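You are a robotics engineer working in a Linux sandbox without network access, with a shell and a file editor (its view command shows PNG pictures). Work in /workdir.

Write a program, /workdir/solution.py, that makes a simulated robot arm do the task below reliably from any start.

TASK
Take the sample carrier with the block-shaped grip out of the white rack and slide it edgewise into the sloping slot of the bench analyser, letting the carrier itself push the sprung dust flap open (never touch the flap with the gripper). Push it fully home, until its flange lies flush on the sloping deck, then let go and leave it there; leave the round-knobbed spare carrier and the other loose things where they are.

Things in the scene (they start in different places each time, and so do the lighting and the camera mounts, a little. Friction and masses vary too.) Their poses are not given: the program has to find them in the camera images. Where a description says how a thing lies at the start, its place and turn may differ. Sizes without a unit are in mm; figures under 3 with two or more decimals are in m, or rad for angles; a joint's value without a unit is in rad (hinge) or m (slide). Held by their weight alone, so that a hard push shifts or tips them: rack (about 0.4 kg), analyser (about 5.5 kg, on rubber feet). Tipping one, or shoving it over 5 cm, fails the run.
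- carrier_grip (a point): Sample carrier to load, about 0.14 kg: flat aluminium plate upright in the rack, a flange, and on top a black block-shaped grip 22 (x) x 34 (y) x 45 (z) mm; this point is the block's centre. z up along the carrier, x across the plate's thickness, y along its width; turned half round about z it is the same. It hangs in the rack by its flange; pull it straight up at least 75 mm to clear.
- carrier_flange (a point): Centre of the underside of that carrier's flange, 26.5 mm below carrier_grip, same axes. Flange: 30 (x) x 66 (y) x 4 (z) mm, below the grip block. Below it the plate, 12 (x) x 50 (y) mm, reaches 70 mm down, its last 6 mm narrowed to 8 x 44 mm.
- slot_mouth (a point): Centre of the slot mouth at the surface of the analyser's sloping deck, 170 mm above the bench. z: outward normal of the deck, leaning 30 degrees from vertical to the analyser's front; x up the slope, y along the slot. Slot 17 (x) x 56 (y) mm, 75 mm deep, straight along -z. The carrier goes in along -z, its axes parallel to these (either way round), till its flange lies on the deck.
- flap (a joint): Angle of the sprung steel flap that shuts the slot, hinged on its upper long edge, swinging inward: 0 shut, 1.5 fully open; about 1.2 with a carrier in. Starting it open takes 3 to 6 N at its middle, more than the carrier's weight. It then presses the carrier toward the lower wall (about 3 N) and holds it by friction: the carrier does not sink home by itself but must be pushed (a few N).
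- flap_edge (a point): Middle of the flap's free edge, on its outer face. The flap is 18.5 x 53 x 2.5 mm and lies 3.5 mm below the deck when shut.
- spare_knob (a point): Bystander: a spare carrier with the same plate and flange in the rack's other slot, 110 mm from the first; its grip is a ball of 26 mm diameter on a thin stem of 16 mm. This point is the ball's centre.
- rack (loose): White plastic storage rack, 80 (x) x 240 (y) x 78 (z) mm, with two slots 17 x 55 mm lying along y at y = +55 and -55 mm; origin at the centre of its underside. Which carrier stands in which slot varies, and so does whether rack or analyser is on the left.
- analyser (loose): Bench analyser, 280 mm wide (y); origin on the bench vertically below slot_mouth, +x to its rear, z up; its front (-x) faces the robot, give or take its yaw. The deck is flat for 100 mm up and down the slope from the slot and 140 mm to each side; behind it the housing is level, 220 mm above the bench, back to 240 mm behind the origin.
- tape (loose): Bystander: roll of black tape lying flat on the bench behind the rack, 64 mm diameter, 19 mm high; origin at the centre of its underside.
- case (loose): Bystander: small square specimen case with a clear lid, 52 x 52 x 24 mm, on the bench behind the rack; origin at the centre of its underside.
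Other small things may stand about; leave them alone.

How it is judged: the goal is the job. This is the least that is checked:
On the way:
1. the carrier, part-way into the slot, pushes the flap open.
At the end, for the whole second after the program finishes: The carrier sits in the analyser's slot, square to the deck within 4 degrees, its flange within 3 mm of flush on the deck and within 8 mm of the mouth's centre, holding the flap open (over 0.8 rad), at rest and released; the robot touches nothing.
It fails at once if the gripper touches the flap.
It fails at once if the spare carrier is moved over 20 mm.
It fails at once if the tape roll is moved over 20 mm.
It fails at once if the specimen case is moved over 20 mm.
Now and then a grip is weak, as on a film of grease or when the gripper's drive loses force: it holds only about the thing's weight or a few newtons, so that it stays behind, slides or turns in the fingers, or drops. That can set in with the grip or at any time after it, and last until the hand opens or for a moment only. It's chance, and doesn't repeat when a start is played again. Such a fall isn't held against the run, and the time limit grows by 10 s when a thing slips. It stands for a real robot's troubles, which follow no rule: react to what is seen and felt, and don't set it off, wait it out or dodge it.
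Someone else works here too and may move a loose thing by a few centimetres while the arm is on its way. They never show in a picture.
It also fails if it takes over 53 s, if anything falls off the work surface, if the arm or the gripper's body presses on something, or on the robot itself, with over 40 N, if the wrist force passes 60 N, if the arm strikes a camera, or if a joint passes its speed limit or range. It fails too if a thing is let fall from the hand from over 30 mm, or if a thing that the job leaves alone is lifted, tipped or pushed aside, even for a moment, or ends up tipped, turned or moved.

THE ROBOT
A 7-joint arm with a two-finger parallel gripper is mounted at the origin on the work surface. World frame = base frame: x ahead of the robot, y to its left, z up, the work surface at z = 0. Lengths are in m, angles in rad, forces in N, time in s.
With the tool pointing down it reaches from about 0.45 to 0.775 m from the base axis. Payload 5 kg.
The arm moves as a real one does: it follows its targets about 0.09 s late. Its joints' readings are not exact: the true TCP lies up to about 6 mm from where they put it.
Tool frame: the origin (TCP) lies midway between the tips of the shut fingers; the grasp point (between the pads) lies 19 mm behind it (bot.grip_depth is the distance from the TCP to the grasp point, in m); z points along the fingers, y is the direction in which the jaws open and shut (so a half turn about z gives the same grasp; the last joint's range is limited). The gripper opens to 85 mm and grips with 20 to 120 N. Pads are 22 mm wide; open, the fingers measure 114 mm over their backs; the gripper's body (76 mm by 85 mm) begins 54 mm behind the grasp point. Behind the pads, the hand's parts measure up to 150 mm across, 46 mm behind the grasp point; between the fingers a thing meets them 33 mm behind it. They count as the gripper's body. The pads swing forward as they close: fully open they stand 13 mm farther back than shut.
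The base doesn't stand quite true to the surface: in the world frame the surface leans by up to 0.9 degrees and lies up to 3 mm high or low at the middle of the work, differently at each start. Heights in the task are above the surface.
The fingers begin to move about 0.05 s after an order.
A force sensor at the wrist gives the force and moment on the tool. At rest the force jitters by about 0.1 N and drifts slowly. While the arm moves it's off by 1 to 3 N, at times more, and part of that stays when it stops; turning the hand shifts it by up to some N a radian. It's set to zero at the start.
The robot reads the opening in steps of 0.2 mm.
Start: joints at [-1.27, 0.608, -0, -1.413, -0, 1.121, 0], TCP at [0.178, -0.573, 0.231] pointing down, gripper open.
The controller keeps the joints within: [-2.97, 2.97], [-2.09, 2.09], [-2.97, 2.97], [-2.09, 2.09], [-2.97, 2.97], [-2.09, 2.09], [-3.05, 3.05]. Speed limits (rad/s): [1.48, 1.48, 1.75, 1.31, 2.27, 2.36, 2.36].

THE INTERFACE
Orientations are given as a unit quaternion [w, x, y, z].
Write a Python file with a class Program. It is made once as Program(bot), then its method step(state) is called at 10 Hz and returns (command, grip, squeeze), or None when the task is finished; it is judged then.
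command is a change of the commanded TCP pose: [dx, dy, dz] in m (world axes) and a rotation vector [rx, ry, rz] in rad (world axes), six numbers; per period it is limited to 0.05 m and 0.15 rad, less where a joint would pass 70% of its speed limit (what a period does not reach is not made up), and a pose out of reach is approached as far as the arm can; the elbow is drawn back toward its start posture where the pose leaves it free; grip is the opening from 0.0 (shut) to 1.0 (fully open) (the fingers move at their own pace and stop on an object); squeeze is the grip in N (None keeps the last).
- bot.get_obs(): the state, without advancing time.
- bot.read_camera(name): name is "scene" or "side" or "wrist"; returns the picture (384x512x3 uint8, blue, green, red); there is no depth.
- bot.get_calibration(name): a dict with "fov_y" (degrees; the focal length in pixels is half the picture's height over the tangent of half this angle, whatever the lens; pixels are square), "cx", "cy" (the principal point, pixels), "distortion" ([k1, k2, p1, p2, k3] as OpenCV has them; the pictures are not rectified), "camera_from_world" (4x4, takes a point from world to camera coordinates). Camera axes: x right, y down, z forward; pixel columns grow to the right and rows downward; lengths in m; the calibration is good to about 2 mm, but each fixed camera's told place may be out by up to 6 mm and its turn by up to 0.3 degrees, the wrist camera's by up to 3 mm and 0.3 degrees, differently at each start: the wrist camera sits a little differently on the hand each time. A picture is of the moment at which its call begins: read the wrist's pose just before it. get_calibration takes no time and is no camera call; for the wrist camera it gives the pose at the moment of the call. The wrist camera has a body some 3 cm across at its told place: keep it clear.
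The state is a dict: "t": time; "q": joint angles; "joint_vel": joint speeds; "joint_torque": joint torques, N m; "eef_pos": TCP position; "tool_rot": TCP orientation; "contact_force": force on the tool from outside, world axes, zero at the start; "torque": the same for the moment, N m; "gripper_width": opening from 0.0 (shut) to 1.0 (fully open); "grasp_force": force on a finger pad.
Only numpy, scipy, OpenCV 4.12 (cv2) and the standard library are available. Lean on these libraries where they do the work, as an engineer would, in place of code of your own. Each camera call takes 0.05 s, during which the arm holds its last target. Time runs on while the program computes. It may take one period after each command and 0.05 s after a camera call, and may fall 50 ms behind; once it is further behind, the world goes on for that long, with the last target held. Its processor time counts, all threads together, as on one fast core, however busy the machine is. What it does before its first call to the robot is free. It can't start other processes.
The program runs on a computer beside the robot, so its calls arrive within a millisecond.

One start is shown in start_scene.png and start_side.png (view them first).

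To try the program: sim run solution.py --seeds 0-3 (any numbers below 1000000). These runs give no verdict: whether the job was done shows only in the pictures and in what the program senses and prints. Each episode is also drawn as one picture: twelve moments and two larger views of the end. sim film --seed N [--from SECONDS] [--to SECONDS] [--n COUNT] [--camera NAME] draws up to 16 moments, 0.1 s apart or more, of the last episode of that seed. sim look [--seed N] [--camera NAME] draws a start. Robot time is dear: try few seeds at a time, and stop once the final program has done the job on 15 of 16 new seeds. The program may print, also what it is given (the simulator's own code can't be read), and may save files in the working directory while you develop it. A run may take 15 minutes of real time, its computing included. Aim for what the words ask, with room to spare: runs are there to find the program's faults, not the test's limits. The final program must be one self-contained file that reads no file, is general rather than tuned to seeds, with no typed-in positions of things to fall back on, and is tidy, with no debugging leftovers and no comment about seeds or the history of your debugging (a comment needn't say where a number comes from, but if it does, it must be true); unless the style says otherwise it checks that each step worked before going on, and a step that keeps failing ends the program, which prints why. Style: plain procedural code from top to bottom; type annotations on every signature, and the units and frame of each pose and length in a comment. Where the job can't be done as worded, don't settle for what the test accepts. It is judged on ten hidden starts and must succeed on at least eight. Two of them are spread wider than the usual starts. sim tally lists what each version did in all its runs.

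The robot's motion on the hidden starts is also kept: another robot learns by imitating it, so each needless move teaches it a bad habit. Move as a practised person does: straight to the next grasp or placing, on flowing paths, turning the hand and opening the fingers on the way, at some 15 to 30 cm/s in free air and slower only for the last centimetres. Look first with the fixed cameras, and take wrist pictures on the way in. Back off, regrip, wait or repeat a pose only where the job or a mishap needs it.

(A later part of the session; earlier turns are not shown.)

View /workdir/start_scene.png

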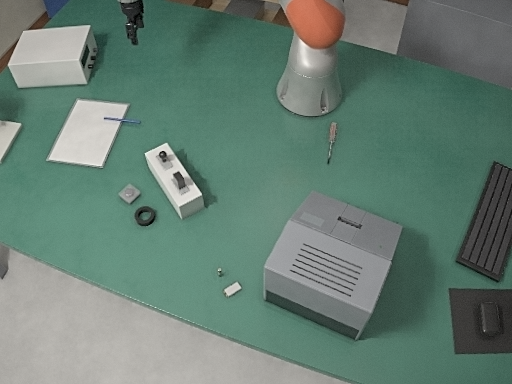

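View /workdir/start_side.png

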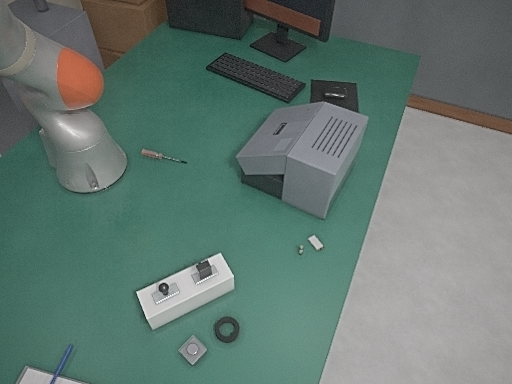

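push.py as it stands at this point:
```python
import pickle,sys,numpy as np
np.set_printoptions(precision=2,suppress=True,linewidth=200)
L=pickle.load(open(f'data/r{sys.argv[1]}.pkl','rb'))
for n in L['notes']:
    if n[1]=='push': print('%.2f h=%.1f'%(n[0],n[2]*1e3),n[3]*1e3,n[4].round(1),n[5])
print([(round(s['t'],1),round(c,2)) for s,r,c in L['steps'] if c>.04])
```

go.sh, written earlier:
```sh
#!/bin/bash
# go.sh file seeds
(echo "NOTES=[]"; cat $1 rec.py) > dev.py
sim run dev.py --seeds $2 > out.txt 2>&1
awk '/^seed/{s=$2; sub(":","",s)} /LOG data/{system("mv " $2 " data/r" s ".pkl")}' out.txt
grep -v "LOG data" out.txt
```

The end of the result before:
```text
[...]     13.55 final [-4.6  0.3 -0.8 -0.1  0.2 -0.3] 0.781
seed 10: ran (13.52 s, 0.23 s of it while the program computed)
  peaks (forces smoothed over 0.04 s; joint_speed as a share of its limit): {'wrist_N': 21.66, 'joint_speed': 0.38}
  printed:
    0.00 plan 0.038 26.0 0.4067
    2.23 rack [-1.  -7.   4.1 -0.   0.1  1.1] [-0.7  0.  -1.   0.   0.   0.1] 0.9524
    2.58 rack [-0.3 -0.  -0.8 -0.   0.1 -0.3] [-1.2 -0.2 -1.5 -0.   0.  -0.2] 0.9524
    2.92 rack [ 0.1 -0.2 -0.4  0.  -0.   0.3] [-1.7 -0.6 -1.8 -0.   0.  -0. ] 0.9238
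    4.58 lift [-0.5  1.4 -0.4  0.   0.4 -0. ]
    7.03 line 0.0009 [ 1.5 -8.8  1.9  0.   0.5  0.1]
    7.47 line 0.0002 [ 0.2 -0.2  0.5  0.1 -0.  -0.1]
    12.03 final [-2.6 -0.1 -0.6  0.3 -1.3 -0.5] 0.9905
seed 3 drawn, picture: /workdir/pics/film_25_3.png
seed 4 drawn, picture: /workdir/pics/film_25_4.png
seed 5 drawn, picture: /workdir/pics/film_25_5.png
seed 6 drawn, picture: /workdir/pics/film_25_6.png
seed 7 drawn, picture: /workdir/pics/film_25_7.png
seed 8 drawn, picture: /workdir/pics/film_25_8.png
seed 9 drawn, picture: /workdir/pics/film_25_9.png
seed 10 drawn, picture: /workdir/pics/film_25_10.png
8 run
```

```bash
cd /workdir; python3 push.py 3 | tail -32; for s in 4 5 6 7 8 9 10; do python3 push.py $s | tail -3; done; sim tally
```

View /workdir/pics/film_25_5.png

```text
10.21 h=74.2 [ 0.   0.  70.5] [ 0.1 -0.5 -0.5] [-0.01 -0.04 -0.  ]
10.31 h=72.2 [ 0.   0.  69.3] [-0.2 -0.8 -0.5] [-0.01 -0.02 -0.  ]
10.41 h=70.8 [ 0.   0.  68.1] [-0.1 -0.4 -0.8] [ 0.01 -0.02  0.01]
10.51 h=69.6 [ 0.   0.  66.9] [ 0.1 -0.3 -0.1] [-0.02 -0.03 -0.01]
10.61 h=68.4 [ 0.   0.  65.7] [ 0.2 -0.3 -0.6] [-0.02 -0.02  0.01]
10.71 h=67.2 [ 0.   0.  64.5] [ 0.3 -0.5 -0.5] [-0.01 -0.02 -0.  ]
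10.81 h=66.1 [ 0.   0.  63.3] [ 0.5 -0.2  3.5] [ 0.01  0.28 -0.02]
10.91 h=64.9 [ 0.   0.  62.1] [ 0.4 -0.4  4. ] [-0.03  0.42 -0.01]
11.01 h=63.7 [ 0.   0.  60.9] [-0.1 -0.3  3.4] [-0.05  0.58  0.02]
11.11 h=62.5 [ 0.   0.  59.7] [-0.9 -0.5  3.4] [-0.03  0.7   0.01]
11.21 h=61.0 [ 0.   0.  54.7] [-1.1 -0.3  3.3] [-0.02  0.8   0.  ]
11.31 h=58.6 [ 0.   0.  49.7] [-2.  -0.4  2.3] [-0.    0.85  0.  ]
11.41 h=55.3 [ 0.   0.  44.7] [-2.  -0.1  1.9] [-0.02  0.83  0.01]
11.51 h=51.0 [ 0.   0.  39.7] [-1.9 -0.2  1.1] [-0.01  0.67  0.02]
11.61 h=46.1 [ 0.   0.  34.7] [-2.3 -0.1  0.9] [-0.01  0.79  0.01]
11.71 h=41.1 [ 0.   0.  29.7] [-2.1  0.1  0.3] [-0.02  0.6   0.03]
11.81 h=36.1 [ 0.   0.  24.7] [-2.9 -0.2 -0.3] [-0.02  0.6   0.03]
11.91 h=31.1 [ 0.   0.  19.7] [-1.7 -0.5 -0.6] [-0.01  0.58  0.05]
12.01 h=26.1 [ 0.   0.  14.7] [-2.2 -0.4 -0.4] [-0.03  0.57  0.02]
12.11 h=21.1 [0.  0.  9.7] [-1.6 -0.3  0.1] [-0.    0.53  0.03]
12.21 h=16.1 [0.  0.  4.9] [-2.2 -0.2  0.6] [-0.    0.54  0.03]
12.31 h=11.5 [0.  0.  4.2] [-2.1 -0.3  0. ] [-0.03  0.53  0.04]
12.41 h=7.9 [0.  0.  3.5] [-1.8 -0.7 -0.1] [-0.02  0.51  0.03]
12.51 h=5.3 [0.  0.  2.8] [-2.6 -0.  -0.1] [-0.01  0.53  0.05]
12.61 h=3.8 [0.  0.  2.1] [-2.2 -0.  -0.6] [-0.    0.5   0.03]
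12.71 h=3.0 [0.  0.  1.4] [-2.3 -0.4 -0.3] [-0.03  0.53  0.06]
12.81 h=2.3 [0.  0.  0.7] [-2.1 -0.2  0.2] [-0.02  0.51  0.05]
12.91 h=1.6 [ 0.  0. -0.] [-2.1 -0.  -0.3] [-0.02  0.53  0.03]
13.01 h=0.9 [ 0.   0.  -0.7] [-2.1 -0.3 -0.2] [-0.01  0.52  0.04]
13.11 h=0.3 [ 0.   0.  -1.4] [-1.2  0.3 10.2] [-0.1   1.34 -0.02]
13.21 h=-0.0 [ 0.   0.  -2.1] [ 3.2  2.2 39.7] [-0.05  3.42 -0.12]
[(0.0, 0.32), (5.0, 0.04), (8.8, 0.3), (9.2, 0.04)]
11.20 h=0.9 [ 0.   0.  -0.7] [-2.8 -0.5  3.1] [0.02 0.88 0.03]
11.30 h=0.6 [ 0.   0.  -1.4] [-3.5 -4.3 19.3] [-0.39  2.18  0.32]
[(0.0, 0.29), (7.4, 0.05), (7.8, 0.04)]
12.80 h=0.9 [ 0.   0.  -0.7] [-1.6 -0.2  0.7] [-0.01  0.48  0.08]
12.90 h=0.5 [ 0.   0.  -1.4] [ 1.4  0.7 26.3] [0.16 2.43 0.08]
[(0.0, 0.35), (4.5, 0.04), (4.9, 0.05), (9.0, 0.05), (9.4, 0.04)]
10.49 h=-0.5 [ 0.   0.  -2.1] [-2.7 -0.3  0.5] [-0.04  0.71 -0.  ]
10.59 h=-1.0 [ 0.   0.  -2.8] [-2.3 -3.1 24. ] [-0.3   2.38  0.16]
[(0.0, 0.31), (2.8, 0.19), (6.6, 0.04), (6.9, 0.04)]
13.38 h=0.9 [ 0.   0.  -0.7] [-2.  -0.4  0.4] [-0.01  0.83 -0.03]
13.48 h=0.2 [ 0.   0.  -1.4] [-2.2  1.  13.5] [ 0.05  1.65 -0.09]
[(0.0, 0.29), (9.6, 0.04), (10.0, 0.05)]
11.17 h=0.9 [ 0.   0.  -0.7] [-2.8  0.2  0. ] [-0.02  0.75 -0.04]
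11.27 h=0.3 [ 0.   0.  -1.4] [-1.5 -0.7 13. ] [0.17 1.53 0.02]
[(0.0, 0.28), (7.8, 0.05)]
12.45 h=1.6 [ 0.  0. -0.] [-2.1  0.1  0.9] [-0.    0.97  0.01]
12.55 h=0.9 [ 0.   0.  -0.7] [-2.   1.7 13.5] [ 0.16  1.58 -0.12]
[(0.0, 0.29), (3.8, 0.04), (8.8, 0.04), (9.2, 0.04)]
10.93 h=0.2 [ 0.   0.  -1.4] [-2.5 -0.3  1.1] [ 0.01  0.67 -0.01]
11.03 h=-0.2 [ 0.   0.  -2.1] [-2.2 -4.1 20.9] [-0.47  2.09  0.28]
[(0.0, 0.32), (7.0, 0.05), (7.5, 0.04)]
version 1, grab.py: 12 runs, on seeds 0-11; peak wrist force 0 N, highest fall 0 mm, largest shift of a thing to be left alone 0 mm
version 2, dev.py: 2 runs, on seeds 0-1; peak wrist force 10 N, highest fall 0 mm, largest shift of a thing to be left alone 0 mm
version 3, dev.py: 3 runs, on seeds 0-2; peak wrist force 26 N, highest fall 0 mm, largest shift of a thing to be left alone 0 mm
version 4, dev.py: 8 runs, on seeds 3-10; peak wrist force 41 N, highest fall 0 mm, largest shift of a thing to be left alone 0 mm
The program as it stands hasn't run.
```

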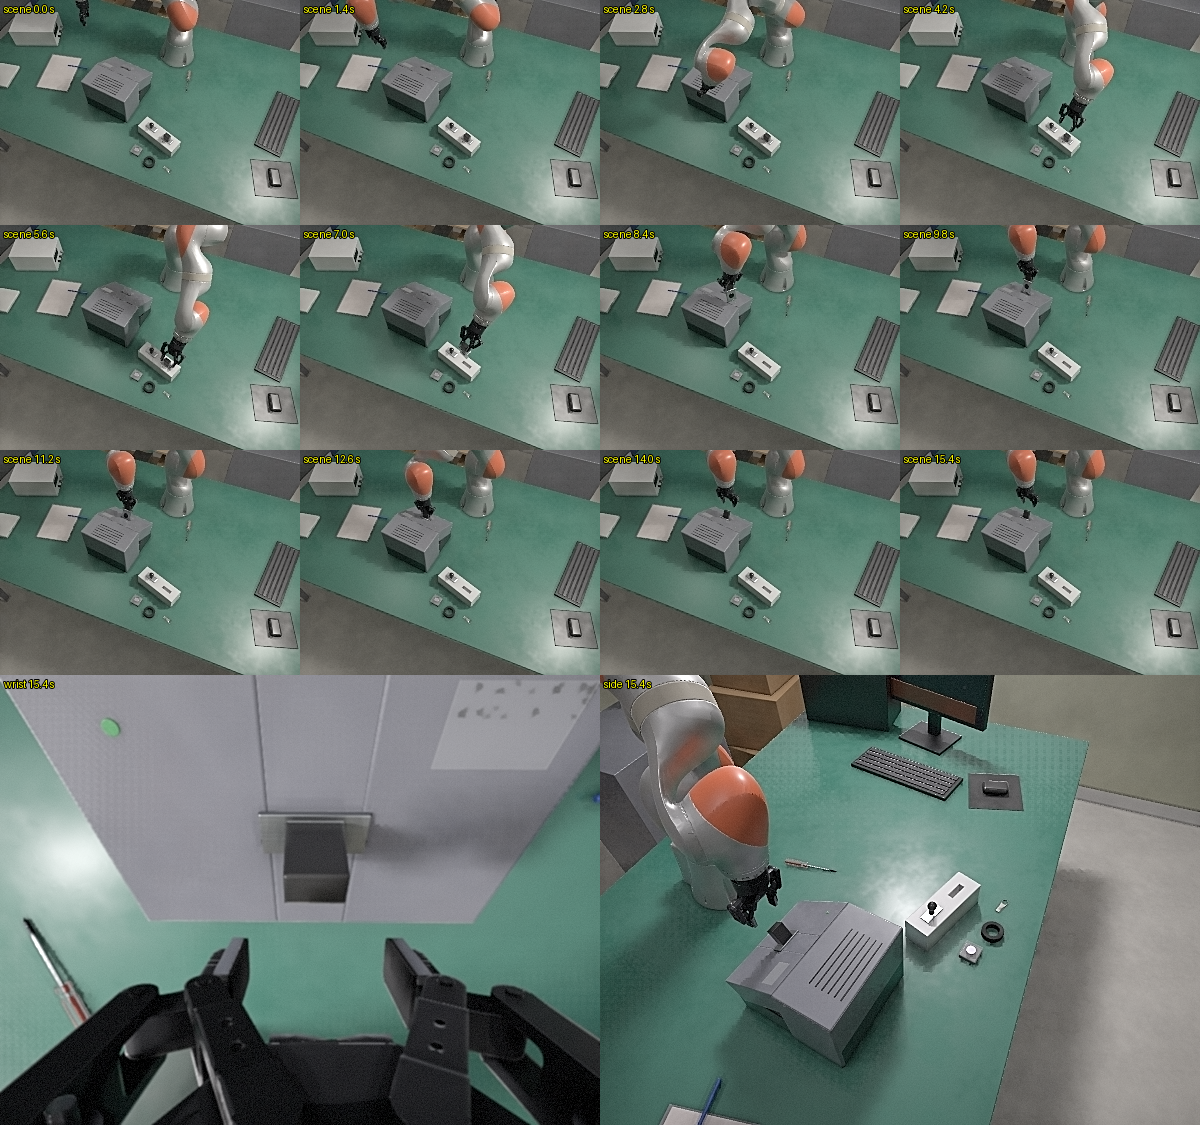

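```bash
cd /workdir; cp solution.py v1.py; cp solution.py d2.py; cat >> d2.py <<'E'
_job=load_carrier
def load_carrier(arm):
    import random,time
    g=_job(arm);t0=None;delay=random.Random(time.time_ns()).uniform(1.0,3.6)
    for c in g:
        if arm.holding and t0 is None:t0=arm.state['t']
        if t0 and arm.state['t']>t0+delay:break
        yield c
    note('drop',delay);arm.holding=False;arm.opening=.038
    yield from tick(arm,2*arm.trail[-1]-arm.trail[-2]);yield from tick(arm)
    halt(arm);arm.opening=GRASP_OPENING
    p=arm.trail[-1].copy();p[2]=.36;p[4:]=0
    yield from glide(arm,from_path(p),.2);yield from settle(arm,8)
E
./go.sh d2.py 20-27 | grep -E "seed|drop|peaks"; python3 - <<'E'
import pickle,cv2,numpy as np
R=[np.hstack([p[3] for p in pickle.load(open(f'/workdir/data/r{s}.pkl','rb'))['pics'][-3:]]) for s in range(20,28)]
cv2.imwrite('/workdir/pics/m.png',np.vstack(R[:4]));cv2.imwrite('/workdir/pics/z.png',np.vstack(R[4:]))
E
```

View /workdir/pics/m.png

View /workdir/pics/z.png

```text
seed 20: ran (12.34 s, 0.49 s of it while the program computed)
  peaks (forces smoothed over 0.04 s; joint_speed as a share of its limit): {'wrist_N': 7.73, 'joint_speed': 0.49}; upsets: ['analyser was moved 26 mm at 1.8 s']
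    9.19 drop 3.1842
seed 21: ran (10.2 s, 0.2 s of it while the program computed)
  peaks (forces smoothed over 0.04 s; joint_speed as a share of its limit): {'wrist_N': 7.88, 'joint_speed': 0.39}
    7.25 drop 3.0744
seed 22: ran (9.73 s, 0.18 s of it while the program computed)
  peaks (forces smoothed over 0.04 s; joint_speed as a share of its limit): {'wrist_N': 9.17, 'joint_speed': 0.57}
    6.88 drop 1.2007
seed 23: ran (9.14 s, 0.19 s of it while the program computed)
  peaks (forces smoothed over 0.04 s; joint_speed as a share of its limit): {'wrist_N': 9.03, 'joint_speed': 0.61}
    6.39 drop 1.9595
seed 24: ran (10.23 s, 0.18 s of it while the program computed)
  peaks (forces smoothed over 0.04 s; joint_speed as a share of its limit): {'wrist_N': 8.7, 'joint_speed': 0.42}; upsets: ['analyser was moved 35 mm at 1.8 s']
    7.38 drop 1.6782
seed 25: ran (10.52 s, 0.17 s of it while the program computed)
  peaks (forces smoothed over 0.04 s; joint_speed as a share of its limit): {'wrist_N': 8.15, 'joint_speed': 0.36}
    7.47 drop 2.951
seed 26: ran (9.14 s, 0.19 s of it while the program computed)
  peaks (forces smoothed over 0.04 s; joint_speed as a share of its limit): {'wrist_N': 9.34, 'joint_speed': 0.64}
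    6.29 drop 2.2211
seed 27: ran (8.9 s, 0.25 s of it while the program computed)
  peaks (forces smoothed over 0.04 s; joint_speed as a share of its limit): {'wrist_N': 3.24, 'joint_speed': 0.31}; upsets: ['analyser was moved 32 mm at 2.2 s']
seed 20 drawn, picture: /workdir/pics/film_33_20.png
seed 21 drawn, picture: /workdir/pics/film_33_21.png
seed 22 drawn, picture: /workdir/pics/film_33_22.png
seed 23 drawn, picture: /workdir/pics/film_33_23.png
seed 24 drawn, picture: /workdir/pics/film_33_24.png
seed 25 drawn, picture: /workdir/pics/film_33_25.png
seed 26 drawn, picture: /workdir/pics/film_33_26.png
seed 27 drawn, picture: /workdir/pics/film_33_27.png
```

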